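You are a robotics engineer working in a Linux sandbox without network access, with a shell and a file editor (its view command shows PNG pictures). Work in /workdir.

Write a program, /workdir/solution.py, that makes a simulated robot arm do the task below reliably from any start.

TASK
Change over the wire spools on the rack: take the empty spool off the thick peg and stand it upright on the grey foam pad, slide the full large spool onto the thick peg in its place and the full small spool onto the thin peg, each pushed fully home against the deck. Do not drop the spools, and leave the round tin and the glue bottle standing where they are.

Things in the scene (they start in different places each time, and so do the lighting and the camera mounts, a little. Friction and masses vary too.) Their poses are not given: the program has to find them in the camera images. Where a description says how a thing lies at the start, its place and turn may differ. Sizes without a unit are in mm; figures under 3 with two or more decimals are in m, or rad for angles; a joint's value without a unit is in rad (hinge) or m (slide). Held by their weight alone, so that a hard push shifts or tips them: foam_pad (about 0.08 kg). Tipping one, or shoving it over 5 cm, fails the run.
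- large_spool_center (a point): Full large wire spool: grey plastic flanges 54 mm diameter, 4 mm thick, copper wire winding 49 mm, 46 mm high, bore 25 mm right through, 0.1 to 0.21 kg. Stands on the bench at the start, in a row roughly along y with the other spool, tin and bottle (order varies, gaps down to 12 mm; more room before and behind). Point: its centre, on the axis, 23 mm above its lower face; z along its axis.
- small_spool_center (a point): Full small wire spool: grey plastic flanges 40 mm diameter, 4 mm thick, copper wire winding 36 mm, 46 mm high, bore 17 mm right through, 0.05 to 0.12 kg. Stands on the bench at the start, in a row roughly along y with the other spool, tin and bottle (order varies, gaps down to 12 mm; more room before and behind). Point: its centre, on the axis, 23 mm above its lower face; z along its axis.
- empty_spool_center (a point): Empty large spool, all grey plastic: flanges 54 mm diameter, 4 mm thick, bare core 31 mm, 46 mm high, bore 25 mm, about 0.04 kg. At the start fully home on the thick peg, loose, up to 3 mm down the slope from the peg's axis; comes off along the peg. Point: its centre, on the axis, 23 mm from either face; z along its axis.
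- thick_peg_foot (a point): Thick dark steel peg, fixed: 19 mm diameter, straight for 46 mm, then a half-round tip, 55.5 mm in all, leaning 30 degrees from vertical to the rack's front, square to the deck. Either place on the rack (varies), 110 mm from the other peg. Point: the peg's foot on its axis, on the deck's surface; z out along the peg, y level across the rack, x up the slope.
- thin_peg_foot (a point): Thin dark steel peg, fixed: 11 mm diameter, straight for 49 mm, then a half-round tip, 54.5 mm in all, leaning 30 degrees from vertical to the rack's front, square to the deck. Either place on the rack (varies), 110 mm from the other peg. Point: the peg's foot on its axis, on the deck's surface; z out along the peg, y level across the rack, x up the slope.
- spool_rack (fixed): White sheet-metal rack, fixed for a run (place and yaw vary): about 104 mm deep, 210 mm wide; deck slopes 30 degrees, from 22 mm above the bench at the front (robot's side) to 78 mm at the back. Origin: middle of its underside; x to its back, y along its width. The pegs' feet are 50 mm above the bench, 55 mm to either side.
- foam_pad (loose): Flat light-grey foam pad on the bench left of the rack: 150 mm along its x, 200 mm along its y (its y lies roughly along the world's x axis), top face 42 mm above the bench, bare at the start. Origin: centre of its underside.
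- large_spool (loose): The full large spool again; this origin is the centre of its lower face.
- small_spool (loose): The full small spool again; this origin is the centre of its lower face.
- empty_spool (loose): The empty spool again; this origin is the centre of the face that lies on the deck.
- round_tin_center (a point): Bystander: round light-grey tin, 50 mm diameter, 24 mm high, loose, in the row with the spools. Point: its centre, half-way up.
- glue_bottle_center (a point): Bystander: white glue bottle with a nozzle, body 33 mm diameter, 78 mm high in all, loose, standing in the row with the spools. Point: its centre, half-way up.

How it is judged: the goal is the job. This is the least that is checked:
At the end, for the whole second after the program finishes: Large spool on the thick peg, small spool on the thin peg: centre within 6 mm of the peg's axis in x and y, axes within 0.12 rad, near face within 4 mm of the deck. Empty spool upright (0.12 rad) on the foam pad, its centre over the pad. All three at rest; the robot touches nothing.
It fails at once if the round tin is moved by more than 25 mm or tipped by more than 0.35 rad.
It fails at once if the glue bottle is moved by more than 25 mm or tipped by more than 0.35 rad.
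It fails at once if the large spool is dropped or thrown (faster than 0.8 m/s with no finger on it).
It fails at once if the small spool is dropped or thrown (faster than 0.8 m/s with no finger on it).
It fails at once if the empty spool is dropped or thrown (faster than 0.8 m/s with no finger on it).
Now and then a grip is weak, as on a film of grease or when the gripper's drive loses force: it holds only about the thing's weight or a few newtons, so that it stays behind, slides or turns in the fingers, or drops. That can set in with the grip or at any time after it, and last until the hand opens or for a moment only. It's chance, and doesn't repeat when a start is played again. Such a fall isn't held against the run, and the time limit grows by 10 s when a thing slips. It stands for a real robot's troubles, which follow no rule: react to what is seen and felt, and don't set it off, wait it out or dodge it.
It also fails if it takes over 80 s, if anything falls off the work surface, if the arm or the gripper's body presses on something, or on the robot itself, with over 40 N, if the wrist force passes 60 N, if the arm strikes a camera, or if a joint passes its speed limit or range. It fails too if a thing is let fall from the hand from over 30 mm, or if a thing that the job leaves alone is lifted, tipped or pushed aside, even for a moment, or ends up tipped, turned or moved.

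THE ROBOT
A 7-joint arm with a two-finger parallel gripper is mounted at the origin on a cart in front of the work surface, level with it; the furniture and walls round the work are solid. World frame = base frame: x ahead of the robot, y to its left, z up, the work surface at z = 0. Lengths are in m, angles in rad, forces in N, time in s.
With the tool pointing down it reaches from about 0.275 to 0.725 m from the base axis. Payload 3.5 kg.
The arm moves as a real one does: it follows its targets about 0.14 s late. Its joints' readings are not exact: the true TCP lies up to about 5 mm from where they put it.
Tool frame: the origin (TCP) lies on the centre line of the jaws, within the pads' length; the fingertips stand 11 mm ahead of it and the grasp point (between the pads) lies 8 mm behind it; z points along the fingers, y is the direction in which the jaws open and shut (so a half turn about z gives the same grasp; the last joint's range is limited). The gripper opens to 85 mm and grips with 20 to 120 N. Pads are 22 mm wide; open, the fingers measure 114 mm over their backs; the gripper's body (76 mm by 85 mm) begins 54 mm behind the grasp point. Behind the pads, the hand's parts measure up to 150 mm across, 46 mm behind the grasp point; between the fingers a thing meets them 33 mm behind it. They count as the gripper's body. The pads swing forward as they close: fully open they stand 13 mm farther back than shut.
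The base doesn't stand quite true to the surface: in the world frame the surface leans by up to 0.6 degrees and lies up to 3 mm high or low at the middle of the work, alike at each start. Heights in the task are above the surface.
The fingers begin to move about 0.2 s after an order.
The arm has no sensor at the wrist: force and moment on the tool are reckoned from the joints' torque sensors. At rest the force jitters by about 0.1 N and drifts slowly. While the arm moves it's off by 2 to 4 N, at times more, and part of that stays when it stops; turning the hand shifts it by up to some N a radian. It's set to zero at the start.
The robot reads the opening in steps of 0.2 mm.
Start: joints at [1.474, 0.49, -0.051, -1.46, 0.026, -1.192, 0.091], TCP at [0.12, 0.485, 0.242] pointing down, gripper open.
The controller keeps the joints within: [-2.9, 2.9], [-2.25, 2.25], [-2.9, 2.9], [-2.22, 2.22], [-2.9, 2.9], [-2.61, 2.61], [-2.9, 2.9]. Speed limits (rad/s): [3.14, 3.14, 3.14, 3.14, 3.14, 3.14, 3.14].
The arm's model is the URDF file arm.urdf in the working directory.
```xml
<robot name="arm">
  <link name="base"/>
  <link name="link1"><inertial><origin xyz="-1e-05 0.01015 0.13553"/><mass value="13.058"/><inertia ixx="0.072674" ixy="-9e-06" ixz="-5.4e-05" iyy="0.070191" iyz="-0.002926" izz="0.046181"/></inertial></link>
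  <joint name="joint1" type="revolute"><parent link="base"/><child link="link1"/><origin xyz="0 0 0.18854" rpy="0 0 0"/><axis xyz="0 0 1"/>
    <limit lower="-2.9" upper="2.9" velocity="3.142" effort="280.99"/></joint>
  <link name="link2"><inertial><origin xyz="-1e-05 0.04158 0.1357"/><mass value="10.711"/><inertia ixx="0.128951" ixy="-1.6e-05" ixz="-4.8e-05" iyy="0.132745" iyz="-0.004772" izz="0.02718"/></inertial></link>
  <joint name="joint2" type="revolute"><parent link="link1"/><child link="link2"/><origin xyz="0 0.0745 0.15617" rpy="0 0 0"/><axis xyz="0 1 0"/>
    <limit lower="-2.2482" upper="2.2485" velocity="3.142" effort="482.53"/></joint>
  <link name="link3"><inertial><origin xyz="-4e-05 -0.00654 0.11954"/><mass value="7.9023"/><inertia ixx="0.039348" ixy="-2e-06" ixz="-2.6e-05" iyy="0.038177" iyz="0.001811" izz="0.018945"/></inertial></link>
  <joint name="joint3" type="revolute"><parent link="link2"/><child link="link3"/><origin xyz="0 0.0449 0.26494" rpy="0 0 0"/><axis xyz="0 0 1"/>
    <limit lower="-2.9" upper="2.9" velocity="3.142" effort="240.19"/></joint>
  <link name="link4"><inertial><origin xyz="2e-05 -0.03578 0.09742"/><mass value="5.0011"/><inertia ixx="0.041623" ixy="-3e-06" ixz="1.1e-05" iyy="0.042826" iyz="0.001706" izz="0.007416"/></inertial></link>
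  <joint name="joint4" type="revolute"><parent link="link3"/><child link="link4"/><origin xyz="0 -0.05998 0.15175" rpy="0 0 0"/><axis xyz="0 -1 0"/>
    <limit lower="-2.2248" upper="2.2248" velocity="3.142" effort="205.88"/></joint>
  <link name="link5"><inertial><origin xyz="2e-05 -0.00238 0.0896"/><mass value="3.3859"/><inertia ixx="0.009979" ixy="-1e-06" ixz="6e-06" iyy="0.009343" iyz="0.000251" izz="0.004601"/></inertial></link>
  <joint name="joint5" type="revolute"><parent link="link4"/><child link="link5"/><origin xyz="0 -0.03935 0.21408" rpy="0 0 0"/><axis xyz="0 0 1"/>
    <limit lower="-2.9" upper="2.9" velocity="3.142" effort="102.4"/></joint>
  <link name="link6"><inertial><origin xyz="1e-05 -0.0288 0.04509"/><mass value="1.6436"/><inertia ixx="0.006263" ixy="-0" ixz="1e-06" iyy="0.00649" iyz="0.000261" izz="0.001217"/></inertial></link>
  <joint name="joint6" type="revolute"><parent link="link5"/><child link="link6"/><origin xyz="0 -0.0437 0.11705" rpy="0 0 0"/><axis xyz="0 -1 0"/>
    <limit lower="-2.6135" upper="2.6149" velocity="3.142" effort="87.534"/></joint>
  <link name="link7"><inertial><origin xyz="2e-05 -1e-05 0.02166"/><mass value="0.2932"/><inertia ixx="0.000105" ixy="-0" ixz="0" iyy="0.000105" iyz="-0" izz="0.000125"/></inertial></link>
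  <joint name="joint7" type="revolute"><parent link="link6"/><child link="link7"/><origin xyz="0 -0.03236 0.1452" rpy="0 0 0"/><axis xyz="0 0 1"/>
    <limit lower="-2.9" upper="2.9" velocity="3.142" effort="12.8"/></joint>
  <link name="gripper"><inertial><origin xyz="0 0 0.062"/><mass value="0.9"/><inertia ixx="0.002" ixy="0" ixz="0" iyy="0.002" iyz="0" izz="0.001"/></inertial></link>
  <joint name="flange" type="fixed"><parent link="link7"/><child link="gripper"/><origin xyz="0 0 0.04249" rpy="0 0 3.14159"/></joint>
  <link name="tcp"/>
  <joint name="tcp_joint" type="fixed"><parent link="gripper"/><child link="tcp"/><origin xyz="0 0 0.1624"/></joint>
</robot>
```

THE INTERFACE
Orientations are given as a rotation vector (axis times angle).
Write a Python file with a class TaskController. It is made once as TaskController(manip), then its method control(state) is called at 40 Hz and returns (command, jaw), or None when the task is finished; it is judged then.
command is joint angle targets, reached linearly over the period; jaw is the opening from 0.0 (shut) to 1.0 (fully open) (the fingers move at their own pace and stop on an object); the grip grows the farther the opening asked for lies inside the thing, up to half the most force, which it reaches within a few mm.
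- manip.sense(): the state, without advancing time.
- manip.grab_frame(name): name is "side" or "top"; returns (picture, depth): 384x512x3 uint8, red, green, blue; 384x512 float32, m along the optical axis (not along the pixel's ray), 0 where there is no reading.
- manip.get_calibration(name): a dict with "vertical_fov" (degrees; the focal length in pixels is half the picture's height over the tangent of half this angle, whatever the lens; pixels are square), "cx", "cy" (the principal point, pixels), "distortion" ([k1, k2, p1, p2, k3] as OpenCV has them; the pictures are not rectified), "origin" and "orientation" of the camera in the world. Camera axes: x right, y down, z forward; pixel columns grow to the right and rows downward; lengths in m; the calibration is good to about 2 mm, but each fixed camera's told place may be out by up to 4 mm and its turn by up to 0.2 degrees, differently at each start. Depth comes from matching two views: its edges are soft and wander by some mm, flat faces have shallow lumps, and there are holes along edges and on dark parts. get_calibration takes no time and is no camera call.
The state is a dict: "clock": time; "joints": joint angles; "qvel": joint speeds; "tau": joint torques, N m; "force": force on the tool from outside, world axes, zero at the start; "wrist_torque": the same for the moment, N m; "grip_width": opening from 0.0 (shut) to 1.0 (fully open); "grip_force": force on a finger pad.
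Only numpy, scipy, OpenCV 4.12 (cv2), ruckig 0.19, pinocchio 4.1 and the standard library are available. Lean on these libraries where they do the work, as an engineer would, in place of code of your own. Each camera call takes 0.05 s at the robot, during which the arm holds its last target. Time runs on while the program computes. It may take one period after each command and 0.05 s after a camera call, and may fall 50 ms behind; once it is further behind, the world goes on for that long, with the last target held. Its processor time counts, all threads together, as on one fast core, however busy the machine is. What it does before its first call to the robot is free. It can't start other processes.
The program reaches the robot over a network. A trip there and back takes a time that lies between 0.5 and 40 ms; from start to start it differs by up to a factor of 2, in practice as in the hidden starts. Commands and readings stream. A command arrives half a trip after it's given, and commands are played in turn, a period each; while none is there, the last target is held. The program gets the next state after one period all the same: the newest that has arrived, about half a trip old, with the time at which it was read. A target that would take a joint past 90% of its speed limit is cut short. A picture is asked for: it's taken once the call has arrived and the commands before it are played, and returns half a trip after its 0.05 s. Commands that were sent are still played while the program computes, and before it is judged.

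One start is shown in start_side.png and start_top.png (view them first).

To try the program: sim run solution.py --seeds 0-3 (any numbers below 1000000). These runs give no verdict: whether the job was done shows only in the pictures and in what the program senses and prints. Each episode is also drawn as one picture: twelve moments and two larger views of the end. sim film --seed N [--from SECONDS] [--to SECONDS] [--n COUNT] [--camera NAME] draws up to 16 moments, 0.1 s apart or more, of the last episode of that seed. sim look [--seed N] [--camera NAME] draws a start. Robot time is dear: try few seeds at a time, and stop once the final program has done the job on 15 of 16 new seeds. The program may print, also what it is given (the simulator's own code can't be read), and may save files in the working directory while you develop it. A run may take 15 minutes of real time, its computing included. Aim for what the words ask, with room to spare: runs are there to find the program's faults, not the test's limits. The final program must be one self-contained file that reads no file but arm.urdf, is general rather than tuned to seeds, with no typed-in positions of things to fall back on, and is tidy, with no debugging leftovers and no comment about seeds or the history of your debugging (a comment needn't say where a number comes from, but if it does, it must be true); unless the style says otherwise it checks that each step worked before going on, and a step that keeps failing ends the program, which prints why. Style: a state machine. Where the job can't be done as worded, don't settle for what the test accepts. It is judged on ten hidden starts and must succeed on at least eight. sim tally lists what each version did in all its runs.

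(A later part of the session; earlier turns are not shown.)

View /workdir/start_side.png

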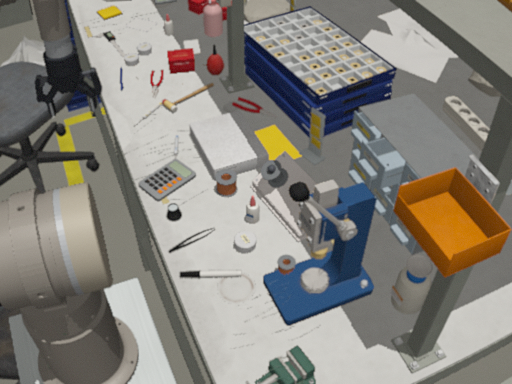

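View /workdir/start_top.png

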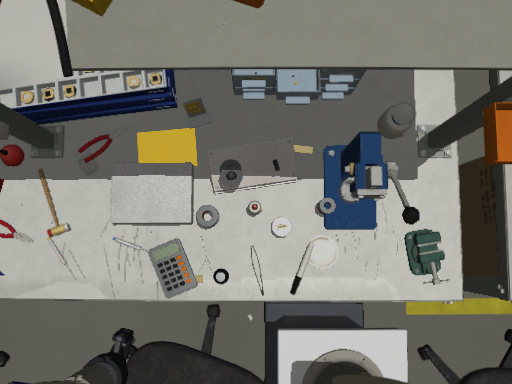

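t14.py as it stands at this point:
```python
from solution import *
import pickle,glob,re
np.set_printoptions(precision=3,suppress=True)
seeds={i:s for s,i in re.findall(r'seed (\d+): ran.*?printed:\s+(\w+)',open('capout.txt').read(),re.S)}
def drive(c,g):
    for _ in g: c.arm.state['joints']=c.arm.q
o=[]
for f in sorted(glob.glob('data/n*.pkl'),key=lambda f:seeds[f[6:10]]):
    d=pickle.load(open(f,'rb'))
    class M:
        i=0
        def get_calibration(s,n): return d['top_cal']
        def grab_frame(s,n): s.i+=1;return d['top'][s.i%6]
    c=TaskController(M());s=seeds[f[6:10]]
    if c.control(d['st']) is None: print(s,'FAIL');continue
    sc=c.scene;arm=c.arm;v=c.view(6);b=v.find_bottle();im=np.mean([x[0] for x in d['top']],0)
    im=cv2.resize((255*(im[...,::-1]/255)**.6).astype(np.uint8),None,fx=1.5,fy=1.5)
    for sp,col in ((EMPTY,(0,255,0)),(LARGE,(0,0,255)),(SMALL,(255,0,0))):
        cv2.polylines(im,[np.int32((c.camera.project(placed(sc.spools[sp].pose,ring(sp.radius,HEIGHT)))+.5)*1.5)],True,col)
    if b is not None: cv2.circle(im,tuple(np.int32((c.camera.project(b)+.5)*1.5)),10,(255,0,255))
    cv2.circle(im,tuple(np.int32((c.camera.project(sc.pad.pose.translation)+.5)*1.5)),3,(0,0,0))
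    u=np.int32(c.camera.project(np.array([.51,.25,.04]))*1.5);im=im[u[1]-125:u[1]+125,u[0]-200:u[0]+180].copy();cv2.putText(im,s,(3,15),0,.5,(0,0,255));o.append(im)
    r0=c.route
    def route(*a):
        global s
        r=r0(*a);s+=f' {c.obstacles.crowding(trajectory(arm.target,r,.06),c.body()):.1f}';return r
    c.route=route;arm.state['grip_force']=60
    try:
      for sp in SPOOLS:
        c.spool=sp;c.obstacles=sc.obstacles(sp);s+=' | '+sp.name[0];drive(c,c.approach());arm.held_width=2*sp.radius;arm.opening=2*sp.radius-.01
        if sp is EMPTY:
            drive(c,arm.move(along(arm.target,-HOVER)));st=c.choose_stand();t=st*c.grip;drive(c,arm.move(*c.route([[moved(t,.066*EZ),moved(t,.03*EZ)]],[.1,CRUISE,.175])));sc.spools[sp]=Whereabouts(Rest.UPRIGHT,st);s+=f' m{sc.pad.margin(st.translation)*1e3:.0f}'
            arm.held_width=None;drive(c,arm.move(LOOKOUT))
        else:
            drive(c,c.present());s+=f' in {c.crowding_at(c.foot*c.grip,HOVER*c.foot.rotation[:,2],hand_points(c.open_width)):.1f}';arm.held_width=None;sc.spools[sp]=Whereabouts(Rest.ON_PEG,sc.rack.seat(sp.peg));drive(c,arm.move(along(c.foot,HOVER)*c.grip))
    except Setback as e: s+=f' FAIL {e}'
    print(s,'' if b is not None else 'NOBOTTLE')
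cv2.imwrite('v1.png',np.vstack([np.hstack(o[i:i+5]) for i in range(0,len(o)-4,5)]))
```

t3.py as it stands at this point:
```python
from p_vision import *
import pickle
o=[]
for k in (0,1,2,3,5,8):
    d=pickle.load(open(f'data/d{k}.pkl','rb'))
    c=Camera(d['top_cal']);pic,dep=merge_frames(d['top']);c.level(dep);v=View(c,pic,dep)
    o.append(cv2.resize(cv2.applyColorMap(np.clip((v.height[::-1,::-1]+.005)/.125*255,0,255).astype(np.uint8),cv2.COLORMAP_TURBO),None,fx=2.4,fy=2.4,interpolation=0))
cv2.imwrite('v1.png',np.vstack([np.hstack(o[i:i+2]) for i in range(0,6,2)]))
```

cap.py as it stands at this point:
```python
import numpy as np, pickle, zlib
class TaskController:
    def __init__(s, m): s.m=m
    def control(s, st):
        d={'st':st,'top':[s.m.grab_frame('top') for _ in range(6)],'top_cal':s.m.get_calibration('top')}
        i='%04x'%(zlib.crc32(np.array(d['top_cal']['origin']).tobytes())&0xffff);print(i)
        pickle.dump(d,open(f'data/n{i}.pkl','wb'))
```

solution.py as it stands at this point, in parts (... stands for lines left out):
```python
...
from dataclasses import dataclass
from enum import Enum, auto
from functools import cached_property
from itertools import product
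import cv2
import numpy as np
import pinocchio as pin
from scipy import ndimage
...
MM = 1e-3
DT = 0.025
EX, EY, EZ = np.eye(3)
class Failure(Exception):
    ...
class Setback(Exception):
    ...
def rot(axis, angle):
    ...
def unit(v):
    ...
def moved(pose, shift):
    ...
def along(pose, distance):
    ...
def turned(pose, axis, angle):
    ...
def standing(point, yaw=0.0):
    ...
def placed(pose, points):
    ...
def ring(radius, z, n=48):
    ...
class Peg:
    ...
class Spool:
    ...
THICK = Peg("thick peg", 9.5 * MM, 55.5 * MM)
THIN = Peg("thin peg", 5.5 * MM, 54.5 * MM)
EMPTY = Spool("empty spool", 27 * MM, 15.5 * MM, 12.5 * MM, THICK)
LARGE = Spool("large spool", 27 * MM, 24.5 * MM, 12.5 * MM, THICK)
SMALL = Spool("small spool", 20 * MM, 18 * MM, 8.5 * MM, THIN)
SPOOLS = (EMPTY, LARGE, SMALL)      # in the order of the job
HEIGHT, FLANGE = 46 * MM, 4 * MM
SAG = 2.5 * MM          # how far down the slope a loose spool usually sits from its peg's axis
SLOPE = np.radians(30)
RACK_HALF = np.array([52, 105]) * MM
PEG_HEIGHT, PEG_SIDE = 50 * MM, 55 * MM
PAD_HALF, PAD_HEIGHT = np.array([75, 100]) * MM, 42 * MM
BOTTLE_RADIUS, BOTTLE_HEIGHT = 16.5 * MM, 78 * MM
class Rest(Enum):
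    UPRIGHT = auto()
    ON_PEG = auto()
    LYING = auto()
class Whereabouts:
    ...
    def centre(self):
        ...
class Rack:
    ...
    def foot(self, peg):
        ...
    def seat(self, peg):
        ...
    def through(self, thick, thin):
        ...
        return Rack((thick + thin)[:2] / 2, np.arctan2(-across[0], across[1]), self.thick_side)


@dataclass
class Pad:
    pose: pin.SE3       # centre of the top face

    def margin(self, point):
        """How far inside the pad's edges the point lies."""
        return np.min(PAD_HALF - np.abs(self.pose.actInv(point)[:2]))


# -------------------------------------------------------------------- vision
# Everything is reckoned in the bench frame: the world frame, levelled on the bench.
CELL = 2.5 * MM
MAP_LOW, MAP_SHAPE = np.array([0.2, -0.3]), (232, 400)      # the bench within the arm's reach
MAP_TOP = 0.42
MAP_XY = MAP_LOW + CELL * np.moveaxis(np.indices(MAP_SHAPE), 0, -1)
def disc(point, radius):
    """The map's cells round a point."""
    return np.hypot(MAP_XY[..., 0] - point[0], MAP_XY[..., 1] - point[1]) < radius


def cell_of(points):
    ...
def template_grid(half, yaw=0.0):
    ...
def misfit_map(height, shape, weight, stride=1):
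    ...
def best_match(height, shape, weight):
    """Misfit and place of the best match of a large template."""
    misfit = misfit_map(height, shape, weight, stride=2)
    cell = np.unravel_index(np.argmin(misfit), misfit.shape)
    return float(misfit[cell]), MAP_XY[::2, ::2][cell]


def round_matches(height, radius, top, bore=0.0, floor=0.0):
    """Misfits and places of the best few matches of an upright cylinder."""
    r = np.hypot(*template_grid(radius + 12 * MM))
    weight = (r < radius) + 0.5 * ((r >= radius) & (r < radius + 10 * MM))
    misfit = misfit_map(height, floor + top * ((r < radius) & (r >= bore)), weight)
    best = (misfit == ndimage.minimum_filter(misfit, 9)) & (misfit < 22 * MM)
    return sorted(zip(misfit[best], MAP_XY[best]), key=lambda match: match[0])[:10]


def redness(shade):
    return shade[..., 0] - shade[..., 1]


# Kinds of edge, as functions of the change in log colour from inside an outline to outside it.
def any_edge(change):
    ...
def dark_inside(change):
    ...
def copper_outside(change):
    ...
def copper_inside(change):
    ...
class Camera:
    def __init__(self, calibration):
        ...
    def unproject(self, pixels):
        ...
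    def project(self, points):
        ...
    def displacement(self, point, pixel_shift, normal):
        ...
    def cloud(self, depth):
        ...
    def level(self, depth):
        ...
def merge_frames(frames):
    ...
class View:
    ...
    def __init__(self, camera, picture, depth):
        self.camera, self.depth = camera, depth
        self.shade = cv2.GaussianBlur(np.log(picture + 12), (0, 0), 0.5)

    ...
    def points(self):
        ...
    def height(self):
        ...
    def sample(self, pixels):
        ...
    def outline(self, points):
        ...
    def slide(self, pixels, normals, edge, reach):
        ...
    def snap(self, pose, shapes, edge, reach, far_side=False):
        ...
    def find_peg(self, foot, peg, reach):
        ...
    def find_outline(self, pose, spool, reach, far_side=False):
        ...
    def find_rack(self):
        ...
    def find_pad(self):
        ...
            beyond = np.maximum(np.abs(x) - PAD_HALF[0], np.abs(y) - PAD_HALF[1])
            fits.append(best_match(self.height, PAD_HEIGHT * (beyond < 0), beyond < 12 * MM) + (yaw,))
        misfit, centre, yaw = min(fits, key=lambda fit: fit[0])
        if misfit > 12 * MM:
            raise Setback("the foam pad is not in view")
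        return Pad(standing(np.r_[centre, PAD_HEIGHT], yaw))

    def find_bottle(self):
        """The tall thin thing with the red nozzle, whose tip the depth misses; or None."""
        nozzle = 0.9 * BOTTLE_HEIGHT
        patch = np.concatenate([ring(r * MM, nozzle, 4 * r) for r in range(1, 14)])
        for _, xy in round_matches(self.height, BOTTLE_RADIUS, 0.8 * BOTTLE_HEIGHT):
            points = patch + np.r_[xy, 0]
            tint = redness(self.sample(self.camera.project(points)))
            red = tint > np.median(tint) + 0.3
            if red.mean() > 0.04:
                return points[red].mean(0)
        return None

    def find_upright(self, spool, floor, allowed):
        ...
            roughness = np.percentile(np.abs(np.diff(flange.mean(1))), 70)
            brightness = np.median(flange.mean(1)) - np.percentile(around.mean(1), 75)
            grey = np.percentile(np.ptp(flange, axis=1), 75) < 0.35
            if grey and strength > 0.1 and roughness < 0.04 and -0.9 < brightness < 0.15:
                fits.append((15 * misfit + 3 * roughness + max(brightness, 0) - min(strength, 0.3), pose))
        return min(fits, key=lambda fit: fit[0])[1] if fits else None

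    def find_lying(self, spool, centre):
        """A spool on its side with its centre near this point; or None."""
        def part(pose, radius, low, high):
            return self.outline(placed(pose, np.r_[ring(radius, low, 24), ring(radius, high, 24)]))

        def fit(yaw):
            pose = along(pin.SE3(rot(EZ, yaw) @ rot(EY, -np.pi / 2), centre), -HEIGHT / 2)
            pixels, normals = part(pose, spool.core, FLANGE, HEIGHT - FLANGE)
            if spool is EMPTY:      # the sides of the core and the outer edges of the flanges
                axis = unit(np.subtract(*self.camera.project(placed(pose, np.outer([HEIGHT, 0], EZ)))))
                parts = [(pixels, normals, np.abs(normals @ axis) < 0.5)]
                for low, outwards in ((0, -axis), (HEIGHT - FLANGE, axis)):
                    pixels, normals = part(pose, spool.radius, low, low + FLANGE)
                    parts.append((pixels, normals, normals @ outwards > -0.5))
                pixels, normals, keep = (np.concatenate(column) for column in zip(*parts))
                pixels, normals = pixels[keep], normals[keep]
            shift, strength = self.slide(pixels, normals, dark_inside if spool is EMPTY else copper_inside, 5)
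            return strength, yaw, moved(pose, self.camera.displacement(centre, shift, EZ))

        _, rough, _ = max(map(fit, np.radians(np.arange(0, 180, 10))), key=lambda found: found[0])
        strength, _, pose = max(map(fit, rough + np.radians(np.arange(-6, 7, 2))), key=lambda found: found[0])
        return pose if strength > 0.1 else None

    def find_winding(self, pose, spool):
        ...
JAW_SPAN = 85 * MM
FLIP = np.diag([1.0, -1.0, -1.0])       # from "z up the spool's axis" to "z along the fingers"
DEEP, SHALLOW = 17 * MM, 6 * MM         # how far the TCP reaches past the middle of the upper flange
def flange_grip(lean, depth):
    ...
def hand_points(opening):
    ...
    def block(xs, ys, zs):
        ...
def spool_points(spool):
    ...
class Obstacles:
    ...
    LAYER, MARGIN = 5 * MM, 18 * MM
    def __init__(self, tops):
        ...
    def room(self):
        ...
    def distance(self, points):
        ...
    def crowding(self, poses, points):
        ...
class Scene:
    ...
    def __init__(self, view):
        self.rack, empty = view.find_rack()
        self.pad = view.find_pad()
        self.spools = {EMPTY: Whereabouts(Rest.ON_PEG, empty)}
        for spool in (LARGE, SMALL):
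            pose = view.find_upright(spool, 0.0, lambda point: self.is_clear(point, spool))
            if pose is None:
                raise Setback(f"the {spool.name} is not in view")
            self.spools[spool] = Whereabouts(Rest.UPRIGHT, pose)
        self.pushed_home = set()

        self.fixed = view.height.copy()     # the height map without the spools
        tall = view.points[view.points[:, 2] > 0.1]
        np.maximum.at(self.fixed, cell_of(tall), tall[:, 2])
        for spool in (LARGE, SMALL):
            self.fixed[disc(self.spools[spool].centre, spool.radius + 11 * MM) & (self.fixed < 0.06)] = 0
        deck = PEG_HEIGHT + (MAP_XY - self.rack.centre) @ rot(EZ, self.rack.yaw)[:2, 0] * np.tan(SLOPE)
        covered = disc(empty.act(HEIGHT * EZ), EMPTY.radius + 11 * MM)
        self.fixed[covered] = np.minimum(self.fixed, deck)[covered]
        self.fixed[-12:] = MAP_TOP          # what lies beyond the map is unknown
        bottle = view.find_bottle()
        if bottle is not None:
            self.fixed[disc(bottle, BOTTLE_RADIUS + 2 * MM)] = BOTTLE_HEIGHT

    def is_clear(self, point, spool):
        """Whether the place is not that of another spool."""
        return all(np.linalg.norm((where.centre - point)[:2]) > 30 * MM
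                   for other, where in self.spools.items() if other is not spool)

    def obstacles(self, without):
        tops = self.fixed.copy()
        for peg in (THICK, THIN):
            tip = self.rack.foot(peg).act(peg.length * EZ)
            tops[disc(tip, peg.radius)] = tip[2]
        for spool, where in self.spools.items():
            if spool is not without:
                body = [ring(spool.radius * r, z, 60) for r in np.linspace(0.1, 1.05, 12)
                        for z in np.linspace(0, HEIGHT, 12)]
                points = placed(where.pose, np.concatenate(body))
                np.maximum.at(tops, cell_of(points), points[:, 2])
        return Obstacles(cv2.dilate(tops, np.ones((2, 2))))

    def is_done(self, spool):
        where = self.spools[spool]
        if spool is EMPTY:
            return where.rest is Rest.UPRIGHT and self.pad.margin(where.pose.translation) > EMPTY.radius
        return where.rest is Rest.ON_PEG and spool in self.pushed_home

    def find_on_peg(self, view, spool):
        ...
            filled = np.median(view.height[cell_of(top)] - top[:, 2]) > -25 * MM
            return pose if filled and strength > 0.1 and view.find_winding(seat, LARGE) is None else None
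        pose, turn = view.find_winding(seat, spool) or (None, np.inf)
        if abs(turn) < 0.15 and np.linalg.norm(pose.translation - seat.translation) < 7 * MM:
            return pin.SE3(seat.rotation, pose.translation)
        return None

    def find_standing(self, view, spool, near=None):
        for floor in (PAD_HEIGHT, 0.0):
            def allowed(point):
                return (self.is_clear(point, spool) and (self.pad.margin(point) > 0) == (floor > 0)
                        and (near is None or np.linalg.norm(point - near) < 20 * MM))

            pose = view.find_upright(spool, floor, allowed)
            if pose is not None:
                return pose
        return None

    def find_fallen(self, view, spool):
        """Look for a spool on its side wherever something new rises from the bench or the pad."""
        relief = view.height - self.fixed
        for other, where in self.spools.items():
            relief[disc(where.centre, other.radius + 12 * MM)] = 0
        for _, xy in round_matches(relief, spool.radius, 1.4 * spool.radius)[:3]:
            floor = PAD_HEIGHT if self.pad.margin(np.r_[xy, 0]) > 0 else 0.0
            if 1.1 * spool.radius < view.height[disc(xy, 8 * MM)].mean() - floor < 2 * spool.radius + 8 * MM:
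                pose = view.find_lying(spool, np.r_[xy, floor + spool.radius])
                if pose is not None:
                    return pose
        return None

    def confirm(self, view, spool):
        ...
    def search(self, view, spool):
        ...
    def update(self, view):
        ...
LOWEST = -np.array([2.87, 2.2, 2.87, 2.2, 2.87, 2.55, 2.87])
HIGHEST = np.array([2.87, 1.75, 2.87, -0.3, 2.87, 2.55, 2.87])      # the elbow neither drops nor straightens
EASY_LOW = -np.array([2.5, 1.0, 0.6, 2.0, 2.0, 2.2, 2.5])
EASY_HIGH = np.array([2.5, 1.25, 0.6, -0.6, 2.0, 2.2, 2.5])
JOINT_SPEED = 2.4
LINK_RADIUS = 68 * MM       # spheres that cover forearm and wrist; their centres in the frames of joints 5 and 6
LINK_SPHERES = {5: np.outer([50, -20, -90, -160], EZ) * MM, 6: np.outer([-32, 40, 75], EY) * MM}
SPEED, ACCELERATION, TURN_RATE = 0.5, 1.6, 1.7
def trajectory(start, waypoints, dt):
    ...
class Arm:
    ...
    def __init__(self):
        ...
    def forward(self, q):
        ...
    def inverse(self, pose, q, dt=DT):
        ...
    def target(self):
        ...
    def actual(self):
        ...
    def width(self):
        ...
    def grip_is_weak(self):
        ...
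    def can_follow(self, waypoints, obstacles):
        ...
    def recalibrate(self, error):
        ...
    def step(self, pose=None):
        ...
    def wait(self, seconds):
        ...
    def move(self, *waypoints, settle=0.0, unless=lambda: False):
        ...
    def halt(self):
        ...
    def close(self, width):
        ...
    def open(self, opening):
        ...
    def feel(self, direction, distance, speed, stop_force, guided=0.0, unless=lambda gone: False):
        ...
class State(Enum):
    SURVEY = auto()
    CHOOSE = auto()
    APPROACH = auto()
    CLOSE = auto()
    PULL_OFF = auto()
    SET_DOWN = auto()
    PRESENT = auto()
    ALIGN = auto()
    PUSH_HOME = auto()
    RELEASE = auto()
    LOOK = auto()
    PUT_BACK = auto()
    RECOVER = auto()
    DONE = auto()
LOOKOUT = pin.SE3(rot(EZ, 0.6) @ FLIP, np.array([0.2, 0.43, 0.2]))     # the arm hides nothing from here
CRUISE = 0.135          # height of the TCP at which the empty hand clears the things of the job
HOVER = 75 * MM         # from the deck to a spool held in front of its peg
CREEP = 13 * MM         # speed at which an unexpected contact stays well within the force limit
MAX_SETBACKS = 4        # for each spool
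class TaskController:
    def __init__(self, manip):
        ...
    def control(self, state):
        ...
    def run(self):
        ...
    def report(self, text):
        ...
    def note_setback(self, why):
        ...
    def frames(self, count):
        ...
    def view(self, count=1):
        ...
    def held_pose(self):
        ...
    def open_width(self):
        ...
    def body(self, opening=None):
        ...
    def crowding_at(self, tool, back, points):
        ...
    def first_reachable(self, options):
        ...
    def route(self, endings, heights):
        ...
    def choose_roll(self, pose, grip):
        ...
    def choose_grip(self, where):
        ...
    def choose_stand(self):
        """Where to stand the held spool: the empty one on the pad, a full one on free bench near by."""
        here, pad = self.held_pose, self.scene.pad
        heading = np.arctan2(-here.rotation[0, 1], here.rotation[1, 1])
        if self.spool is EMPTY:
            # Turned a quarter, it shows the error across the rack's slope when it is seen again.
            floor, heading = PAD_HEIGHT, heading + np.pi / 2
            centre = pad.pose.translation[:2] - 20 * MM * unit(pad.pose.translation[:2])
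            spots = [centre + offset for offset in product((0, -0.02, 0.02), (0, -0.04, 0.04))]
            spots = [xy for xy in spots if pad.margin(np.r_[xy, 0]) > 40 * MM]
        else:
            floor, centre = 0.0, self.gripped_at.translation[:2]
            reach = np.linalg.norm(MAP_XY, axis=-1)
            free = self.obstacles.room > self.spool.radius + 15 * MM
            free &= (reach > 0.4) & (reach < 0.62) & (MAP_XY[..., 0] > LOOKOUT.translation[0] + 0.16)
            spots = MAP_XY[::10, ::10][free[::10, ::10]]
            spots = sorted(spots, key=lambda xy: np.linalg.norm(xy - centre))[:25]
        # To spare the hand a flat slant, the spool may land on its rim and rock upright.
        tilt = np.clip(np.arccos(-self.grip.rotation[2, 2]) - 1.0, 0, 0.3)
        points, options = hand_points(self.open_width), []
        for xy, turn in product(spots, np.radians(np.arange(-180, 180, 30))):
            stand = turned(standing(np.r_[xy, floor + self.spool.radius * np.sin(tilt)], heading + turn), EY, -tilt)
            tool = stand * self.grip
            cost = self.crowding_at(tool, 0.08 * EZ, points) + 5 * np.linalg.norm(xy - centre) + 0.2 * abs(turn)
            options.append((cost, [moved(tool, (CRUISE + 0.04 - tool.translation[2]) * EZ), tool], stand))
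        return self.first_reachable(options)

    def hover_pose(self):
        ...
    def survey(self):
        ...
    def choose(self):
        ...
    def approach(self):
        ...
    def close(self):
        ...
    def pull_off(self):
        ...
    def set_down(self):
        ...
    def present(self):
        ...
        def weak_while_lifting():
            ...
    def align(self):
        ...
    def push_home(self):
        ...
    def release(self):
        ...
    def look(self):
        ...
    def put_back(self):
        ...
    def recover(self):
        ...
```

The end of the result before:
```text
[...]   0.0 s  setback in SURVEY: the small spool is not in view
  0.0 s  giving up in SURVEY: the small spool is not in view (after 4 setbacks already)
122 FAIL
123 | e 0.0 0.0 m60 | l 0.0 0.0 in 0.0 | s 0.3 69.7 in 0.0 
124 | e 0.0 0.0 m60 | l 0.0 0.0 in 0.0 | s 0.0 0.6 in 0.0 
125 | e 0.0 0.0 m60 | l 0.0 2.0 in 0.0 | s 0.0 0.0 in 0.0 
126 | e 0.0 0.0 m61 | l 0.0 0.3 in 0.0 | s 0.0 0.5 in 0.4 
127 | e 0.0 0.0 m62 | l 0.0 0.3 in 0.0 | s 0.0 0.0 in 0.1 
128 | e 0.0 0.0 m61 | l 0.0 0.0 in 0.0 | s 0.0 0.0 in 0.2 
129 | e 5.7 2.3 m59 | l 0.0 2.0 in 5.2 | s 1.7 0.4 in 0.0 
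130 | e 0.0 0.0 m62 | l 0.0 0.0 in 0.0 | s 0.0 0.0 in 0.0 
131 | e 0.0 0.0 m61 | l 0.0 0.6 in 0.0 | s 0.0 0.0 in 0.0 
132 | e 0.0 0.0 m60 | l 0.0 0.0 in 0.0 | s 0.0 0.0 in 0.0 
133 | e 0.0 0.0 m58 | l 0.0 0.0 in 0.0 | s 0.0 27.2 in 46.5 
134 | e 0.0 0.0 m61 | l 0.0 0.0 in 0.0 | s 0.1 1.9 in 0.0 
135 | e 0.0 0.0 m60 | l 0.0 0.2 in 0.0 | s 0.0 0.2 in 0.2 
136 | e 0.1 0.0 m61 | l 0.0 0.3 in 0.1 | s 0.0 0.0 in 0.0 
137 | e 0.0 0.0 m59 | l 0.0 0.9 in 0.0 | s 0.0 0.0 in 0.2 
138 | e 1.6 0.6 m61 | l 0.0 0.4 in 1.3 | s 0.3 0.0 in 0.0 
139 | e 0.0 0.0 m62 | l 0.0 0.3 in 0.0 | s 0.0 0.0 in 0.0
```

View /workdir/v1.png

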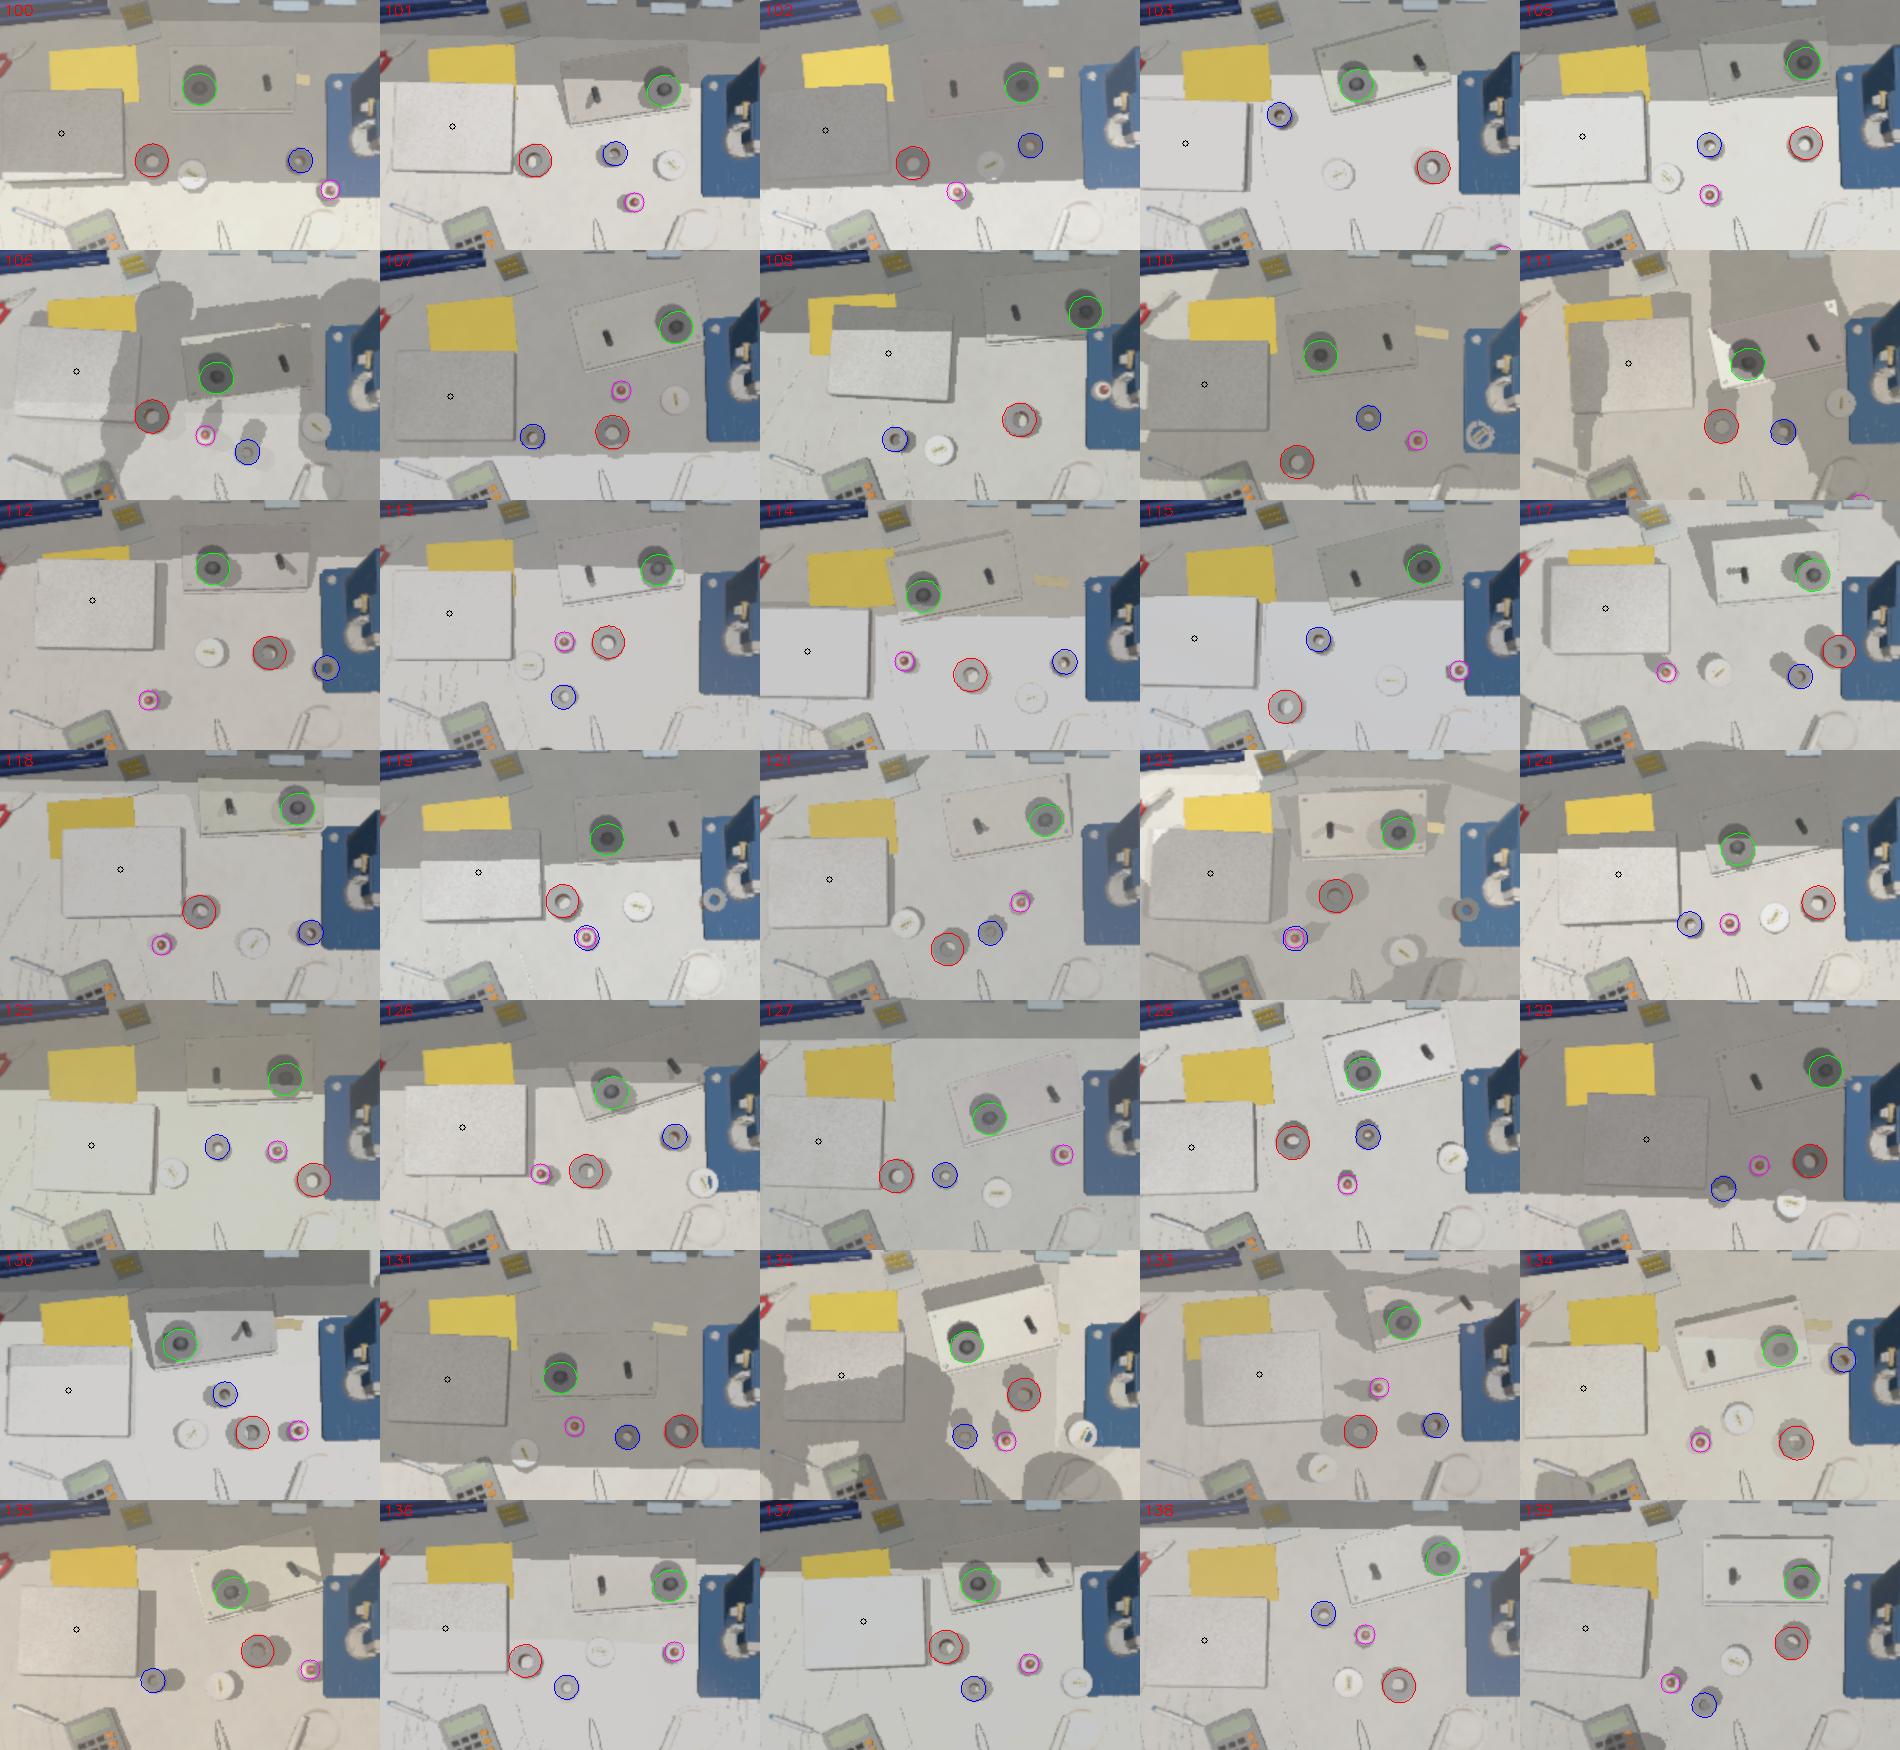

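```bash
cd /workdir; cat > t15.py <<'E'
from solution import *
import pickle,re
np.set_printoptions(precision=3,suppress=True)
ids=dict(re.findall(r'seed (\d+): ran.*?printed:\s+(\w+)',open('capout.txt').read(),re.S));o=[]
for s in '104 109 116 120 122 119 123 108 133 129'.split():
    d=pickle.load(open(f'data/n{ids[s]}.pkl','rb'));c=Camera(d['top_cal']);pic,dep=merge_frames(d['top']);c.level(dep);v=View(c,pic,dep)
    X,Y=np.meshgrid(0.69-np.arange(360)*.001,0.40-np.arange(460)*.001,indexing='ij');P=np.dstack([X,Y,X*0+.046])
    im=cv2.remap((255*(pic[...,::-1]/255)**.6).astype(np.uint8),np.float32(c.project(P)),None,cv2.INTER_CUBIC);cv2.putText(im,s,(3,15),0,.6,(0,0,255))
    o.append(np.hstack([im,cv2.applyColorMap(np.clip(v.height[cell_of(P)]/.1*255,0,255).astype(np.uint8),cv2.COLORMAP_TURBO)]))
    r=v.find_rack()[0];print(s,r.foot(THICK).translation,r.foot(THIN).translation,np.degrees(r.yaw))
cv2.imwrite('v1.png',np.vstack([np.hstack(o[i:i+2]) for i in range(0,10,2)]))
E
python3 t15.py
```

View /workdir/v1.png

```text
104 [0.637 0.218 0.05 ] [0.642 0.108 0.05 ] 2.511583232694525
109 [0.613 0.23  0.05 ] [0.626 0.12  0.05 ] 6.666449369219597
116 [0.586 0.152 0.05 ] [0.555 0.258 0.05 ] 16.075305667871547
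120 [0.569 0.245 0.05 ] [0.591 0.137 0.05 ] 11.719876048537143
122 [0.564 0.206 0.05 ] [0.572 0.096 0.05 ] 4.32519486349625
119 [0.586 0.208 0.05 ] [0.591 0.098 0.05 ] 2.621799746069197
123 [0.599 0.16  0.05 ] [0.593 0.27  0.05 ] 3.160605954356858
108 [0.635 0.056 0.05 ] [0.623 0.165 0.05 ] 6.160593278976791
133 [0.613 0.153 0.05 ] [0.637 0.045 0.05 ] 12.903792420842148
129 [0.621 0.092 0.05 ] [0.592 0.198 0.05 ] 15.321101137028172
```

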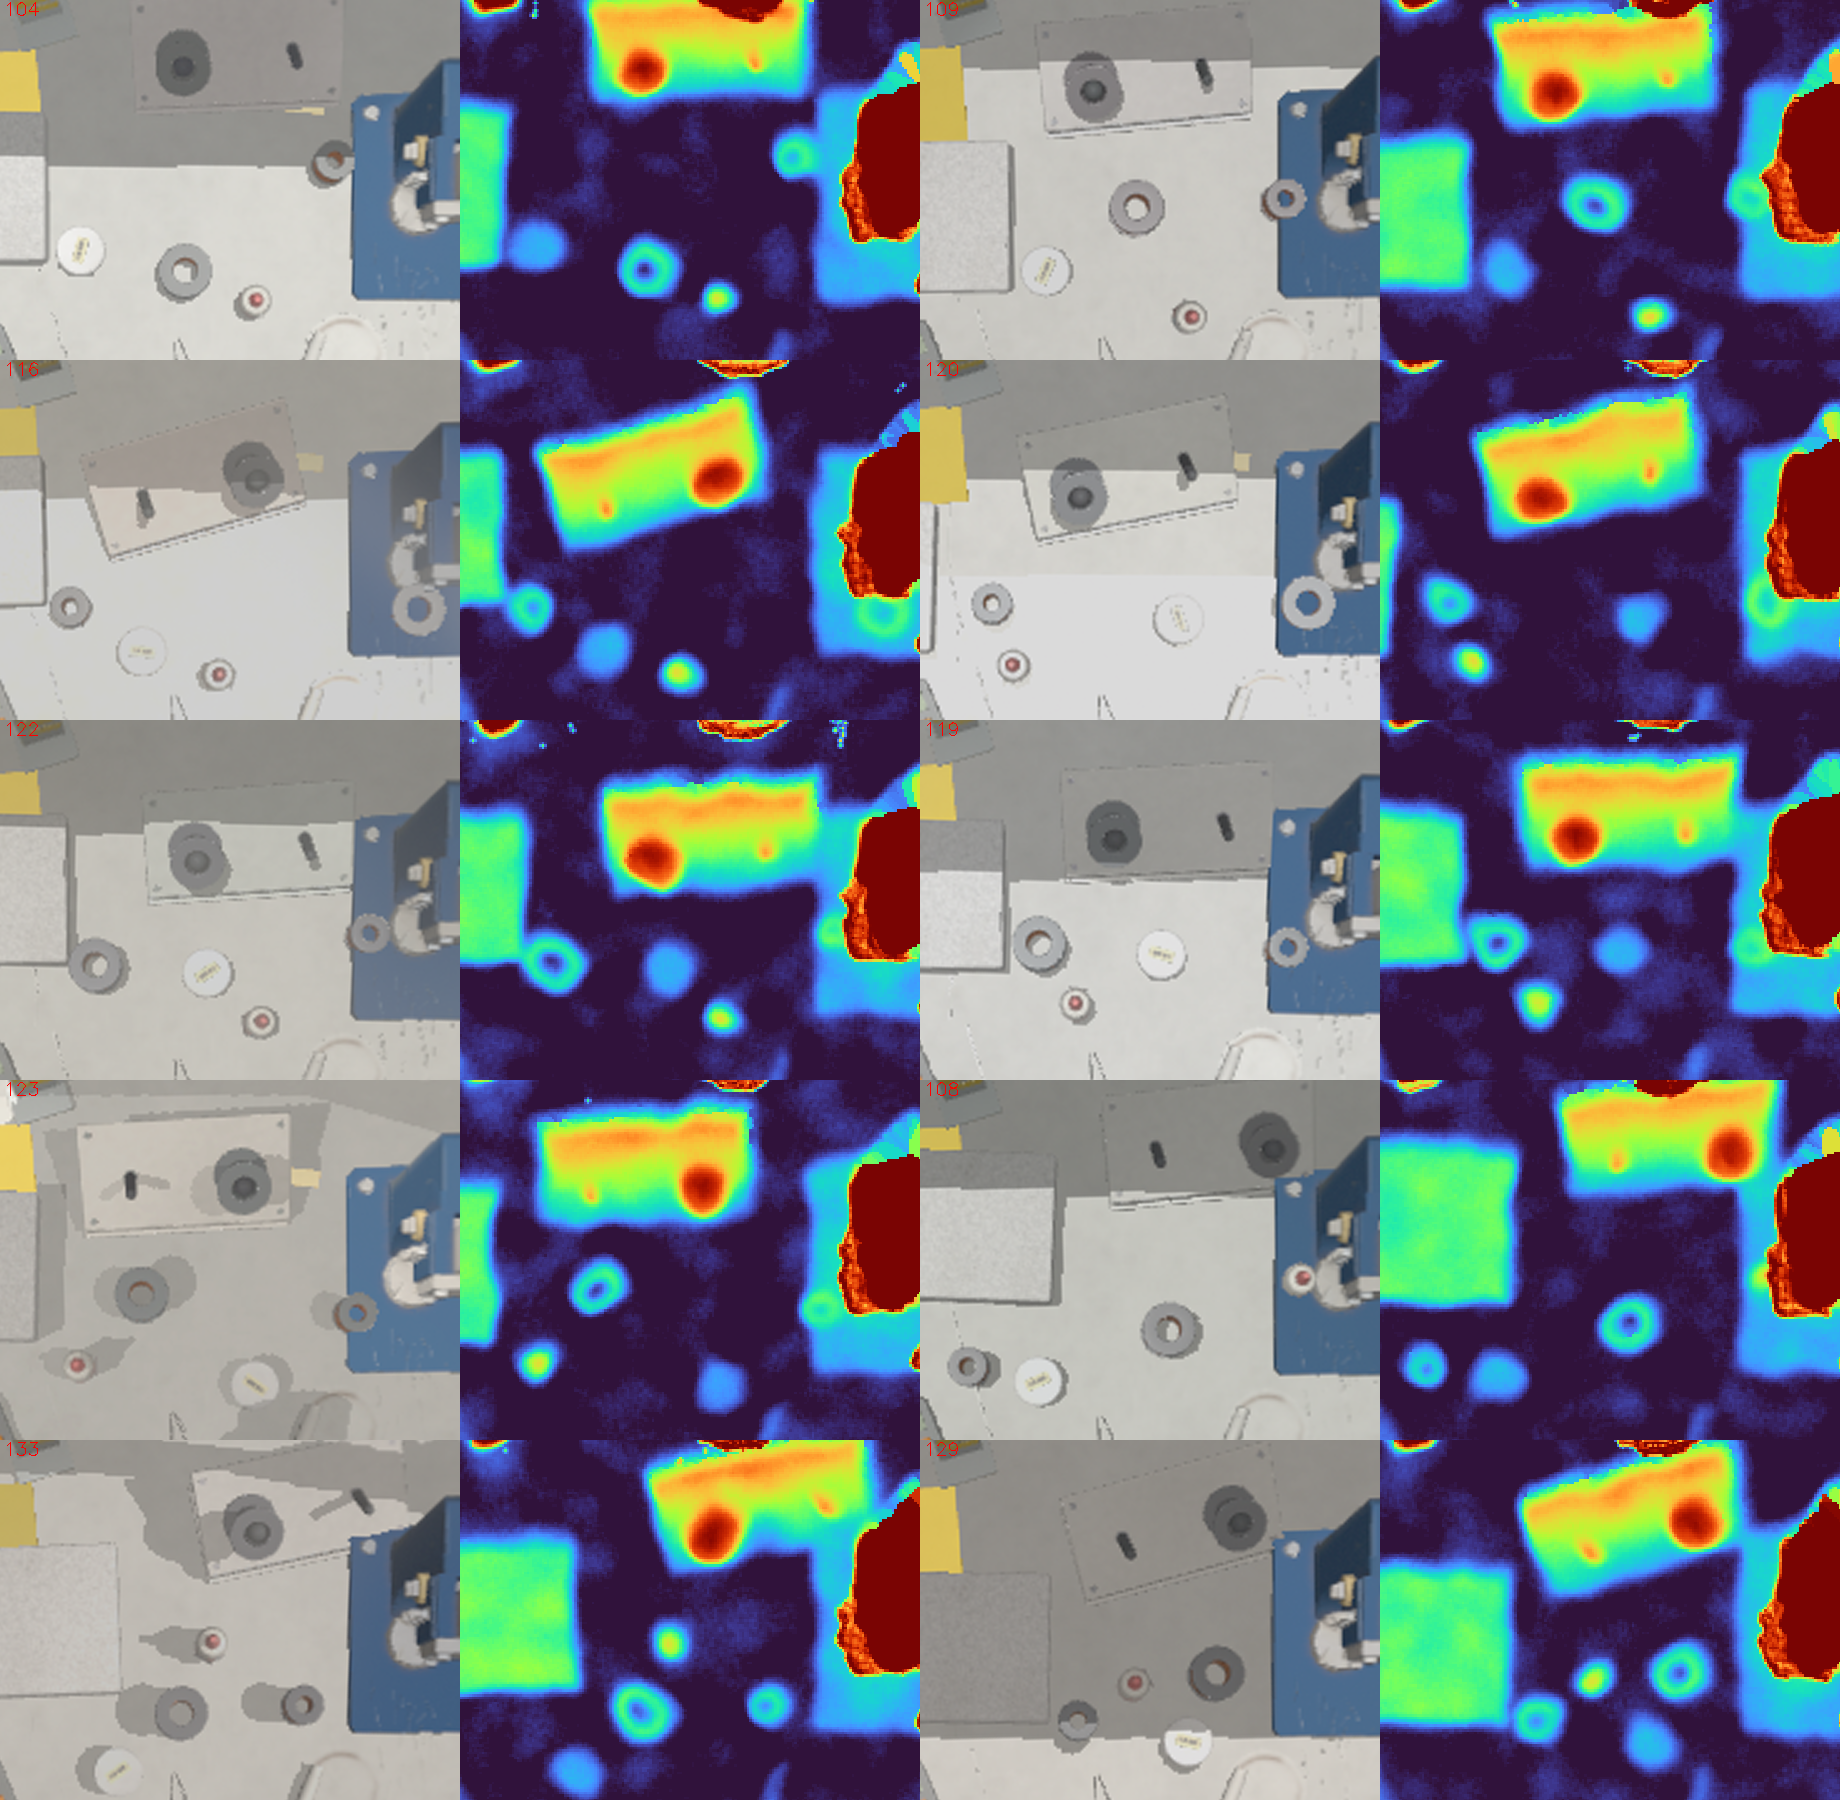

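```bash
cd /workdir; cp solution.py sol_v2.py; python3 - <<'E'
s=open('solution.py').read()
def rep(a,b):
    global s
    assert s.count(a)==1,(s.count(a),a)
    s=s.replace(a,b)
a=s.index("def round_matches(");b=s.index("def redness(")
s=s[:a]+'''def ring_mean(image, inner, outer):
    """For each cell of a map, the mean over a ring round it."""
    r = np.hypot(*template_grid(outer))
    weight = np.float32((r >= inner) & (r <= outer))
    return cv2.filter2D(np.float32(image), -1, weight / weight.sum())


def peaks(score, least, count):
    """Places of the highest local maxima of a map."""
    found = (score == ndimage.maximum_filter(score, 9)) & (score > least)
    return MAP_XY[found][np.argsort(-score[found])[:count]]


'''+s[b:]
a=s.index("    def find_bottle(");b=s.index("    def find_lying(")
s=s[:a]+'''    def plan_view(self, z):
        """The picture laid on the map, true for things at height z."""
        if z not in self.plan_views:
            self.plan_views[z] = self.sample(self.camera.project(np.dstack([MAP_XY, np.full(MAP_SHAPE, z)])))
        return self.plan_views[z]

    def find_bottle(self):
        """The red nozzle on white shoulders, whose tip the depth misses; or None."""
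        red, green, blue = np.moveaxis(self.plan_view(0.9 * BOTTLE_HEIGHT), -1, 0)
        tint = red - green - np.abs(green - blue)       # high for red, low for copper
        score = ring_mean(tint, 0, 4 * MM) - ring_mean(tint, 9 * MM, 14 * MM)
        places = peaks(score * (ring_mean(self.height, 0, 8 * MM) > 35 * MM), 0.15, 1)
        return places[0] if len(places) else None

    def find_upright(self, spool, floor, allowed):
        """An even grey ring at a spool's height, among the map's cells that are allowed; or None."""
        plan = self.plan_view(floor + HEIGHT)
        edges = np.sqrt(np.hypot(*np.gradient(plan, axis=(0, 1))).mean(-1))
        middle, band = (spool.radius + spool.bore) / 2, 1.4 * MM
        rim, bore, flange = (ring_mean(edges, r - band, r + band) for r in (spool.radius, spool.bore, middle))
        level = ring_mean(np.abs(self.height - floor - 42 * MM) < 17 * MM, spool.bore + band, spool.radius - band)
        fits = []
        for xy in peaks((rim + bore - 2 * flange) * (level > 0.4) * allowed, 0.05, 8):
            pose = standing(np.r_[xy, floor])
            shift, strength = self.snap(pose, [ring(spool.radius, HEIGHT), ring(spool.bore, HEIGHT)], any_edge, 1.5)
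            pose = moved(pose, shift)
            face, around = (self.sample(self.camera.project(placed(pose, ring(r, HEIGHT))))
                            for r in (middle, spool.radius + 8 * MM))
            roughness = np.median(np.abs(np.diff(face.mean(1))))
            darkness = np.median(around.mean(1)) - np.median(face.mean(1))
            colour = np.median(np.ptp(face, axis=1))
            top = np.median(self.height[cell_of(placed(pose, ring(middle, 0)))]) - floor
            hollow = top + floor - self.height[disc(pose.translation, spool.bore / 2)].mean()
            if DBG is not None: DBG.append((pose.translation[:2].round(3),np.array([strength,roughness,darkness,colour,top*1e3,hollow*1e3]).round(3)))
            if strength > 0.1 and roughness < 0.03 and darkness < 0.85 and colour < 0.35 and hollow > -8 * MM:
                fits.append((strength - 5 * roughness, pose))
        return max(fits, key=lambda fit: fit[0])[1] if fits else None

'''+s[b:]
rep("        self.camera, self.depth = camera, depth\n","        self.camera, self.depth, self.plan_views = camera, depth, {}\n")
rep('''    """The map's cells round a point."""''','''    """The map's cells round a point."""''')
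rep('''        return np.min(PAD_HALF - np.abs(self.pose.actInv(point)[:2]))''','''        return np.min(PAD_HALF - np.abs((xy - self.pose.translation[:2]) @ self.pose.rotation[:2, :2]), -1)''')
rep('''    def margin(self, point):
        """How far inside the pad's edges the point lies."""''','''    def margin(self, xy):
        """How far inside the pad's edges places lie."""''')
rep("view.find_upright(spool, 0.0, lambda point: self.is_clear(point, spool))","self.find_standing(view, spool)")
a=s.index("    def is_clear(");b=s.index("    def obstacles(")
s=s[:a]+s[b:]
a=s.index("    def find_standing(");b=s.index("    def find_fallen(")
s=s[:a]+'''    def find_standing(self, view, spool, near=None):
        allowed = np.full(MAP_SHAPE, True) if near is None else disc(near, 20 * MM)
        for other, where in self.spools.items():
            if other is not spool:
                allowed &= ~disc(where.centre, 30 * MM)
        on_pad = self.pad.margin(MAP_XY) > 0
        for floor, cells in ((PAD_HEIGHT, allowed & on_pad), (0.0, allowed & ~on_pad)):
            pose = view.find_upright(spool, floor, cells) if cells.any() else None
            if pose is not None:
                return pose
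        return None

'''+s[b:]
rep('''        for _, xy in round_matches(relief, spool.radius, 1.4 * spool.radius)[:3]:
            floor = PAD_HEIGHT if self.pad.margin(np.r_[xy, 0]) > 0 else 0.0
''','''        for xy in peaks(ring_mean(np.clip(relief, 0, 60 * MM), 0, spool.radius), 10 * MM, 4):
            floor = PAD_HEIGHT if self.pad.margin(xy) > 0 else 0.0
''')
rep("self.pad.margin(where.pose.translation)","self.pad.margin(where.centre[:2])")
rep("pad.margin(np.r_[xy, 0]) > 40","pad.margin(xy) > 40")
rep("MM = 1e-3\n","DBG=None\nMM = 1e-3\n")
open('solution.py','w').write(s)
E
cat > t16.py <<'E'
import solution
from solution import *
import pickle,re,time
np.set_printoptions(suppress=True,linewidth=200)
ids=dict(re.findall(r'seed (\d+): ran.*?printed:\s+(\w+)',open('capout.txt').read(),re.S))
fs=[(f'd{k}',f'data/d{k}.pkl') for k in range(24)]+[(s,f'data/n{i}.pkl') for s,i in ids.items()]
o=[];good=[];bad=[]
for s,f in fs:
    d=pickle.load(open(f,'rb'));c=Camera(d['top_cal']);pic,dep=merge_frames(d['top']);c.level(dep);v=View(c,pic,dep);solution.DBG=D=[];t=time.process_time()
    try: sc=Scene(v)
    except Setback as e: print(s,e,*D,sep='\n');continue
    t=time.process_time()-t
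    P=[sc.spools[sp].pose.translation[:2] for sp in (LARGE,SMALL)]
    for xy,ft in D: (good if min(np.abs(xy-p).max() for p in P)<.001 else bad).append((s,xy,ft))
    im=cv2.resize((255*(pic[...,::-1]/255)**.6).astype(np.uint8),None,fx=1.3,fy=1.3);b=v.find_bottle()
    for sp,col in ((EMPTY,(0,255,0)),(LARGE,(0,0,255)),(SMALL,(255,0,0))):
        cv2.polylines(im,[np.int32((c.project(placed(sc.spools[sp].pose,ring(sp.radius,HEIGHT)))+.5)*1.3)],True,col)
    if b is not None: cv2.circle(im,tuple(np.int32((c.project(np.r_[b,.07])+.5)*1.3)),10,(255,0,255))
    else: print(s,'no bottle')
    u=np.int32(c.project(np.array([.47,.17,.04]))*1.3);im=im[u[1]-110:u[1]+110,u[0]-120:u[0]+120].copy();cv2.putText(im,s,(3,15),0,.5,(0,0,255));o.append(im)
G=np.array([g[2] for g in good]);print(t,len(G),'\n',G.min(0),'\n',np.percentile(G,[5,50,95],axis=0).round(3),'\n',G.max(0))
for b in bad:
    f=b[2]
    if f[0]>.07 and f[1]<.05 and f[2]<1.0 and f[3]<.45 and f[5]>-12: print(*b)
while len(o)%8:o.append(o[0]*0)
cv2.imwrite('v1.png',np.vstack([np.hstack(o[i:i+8]) for i in range(0,len(o),8)]))
E
python3 t16.py
```

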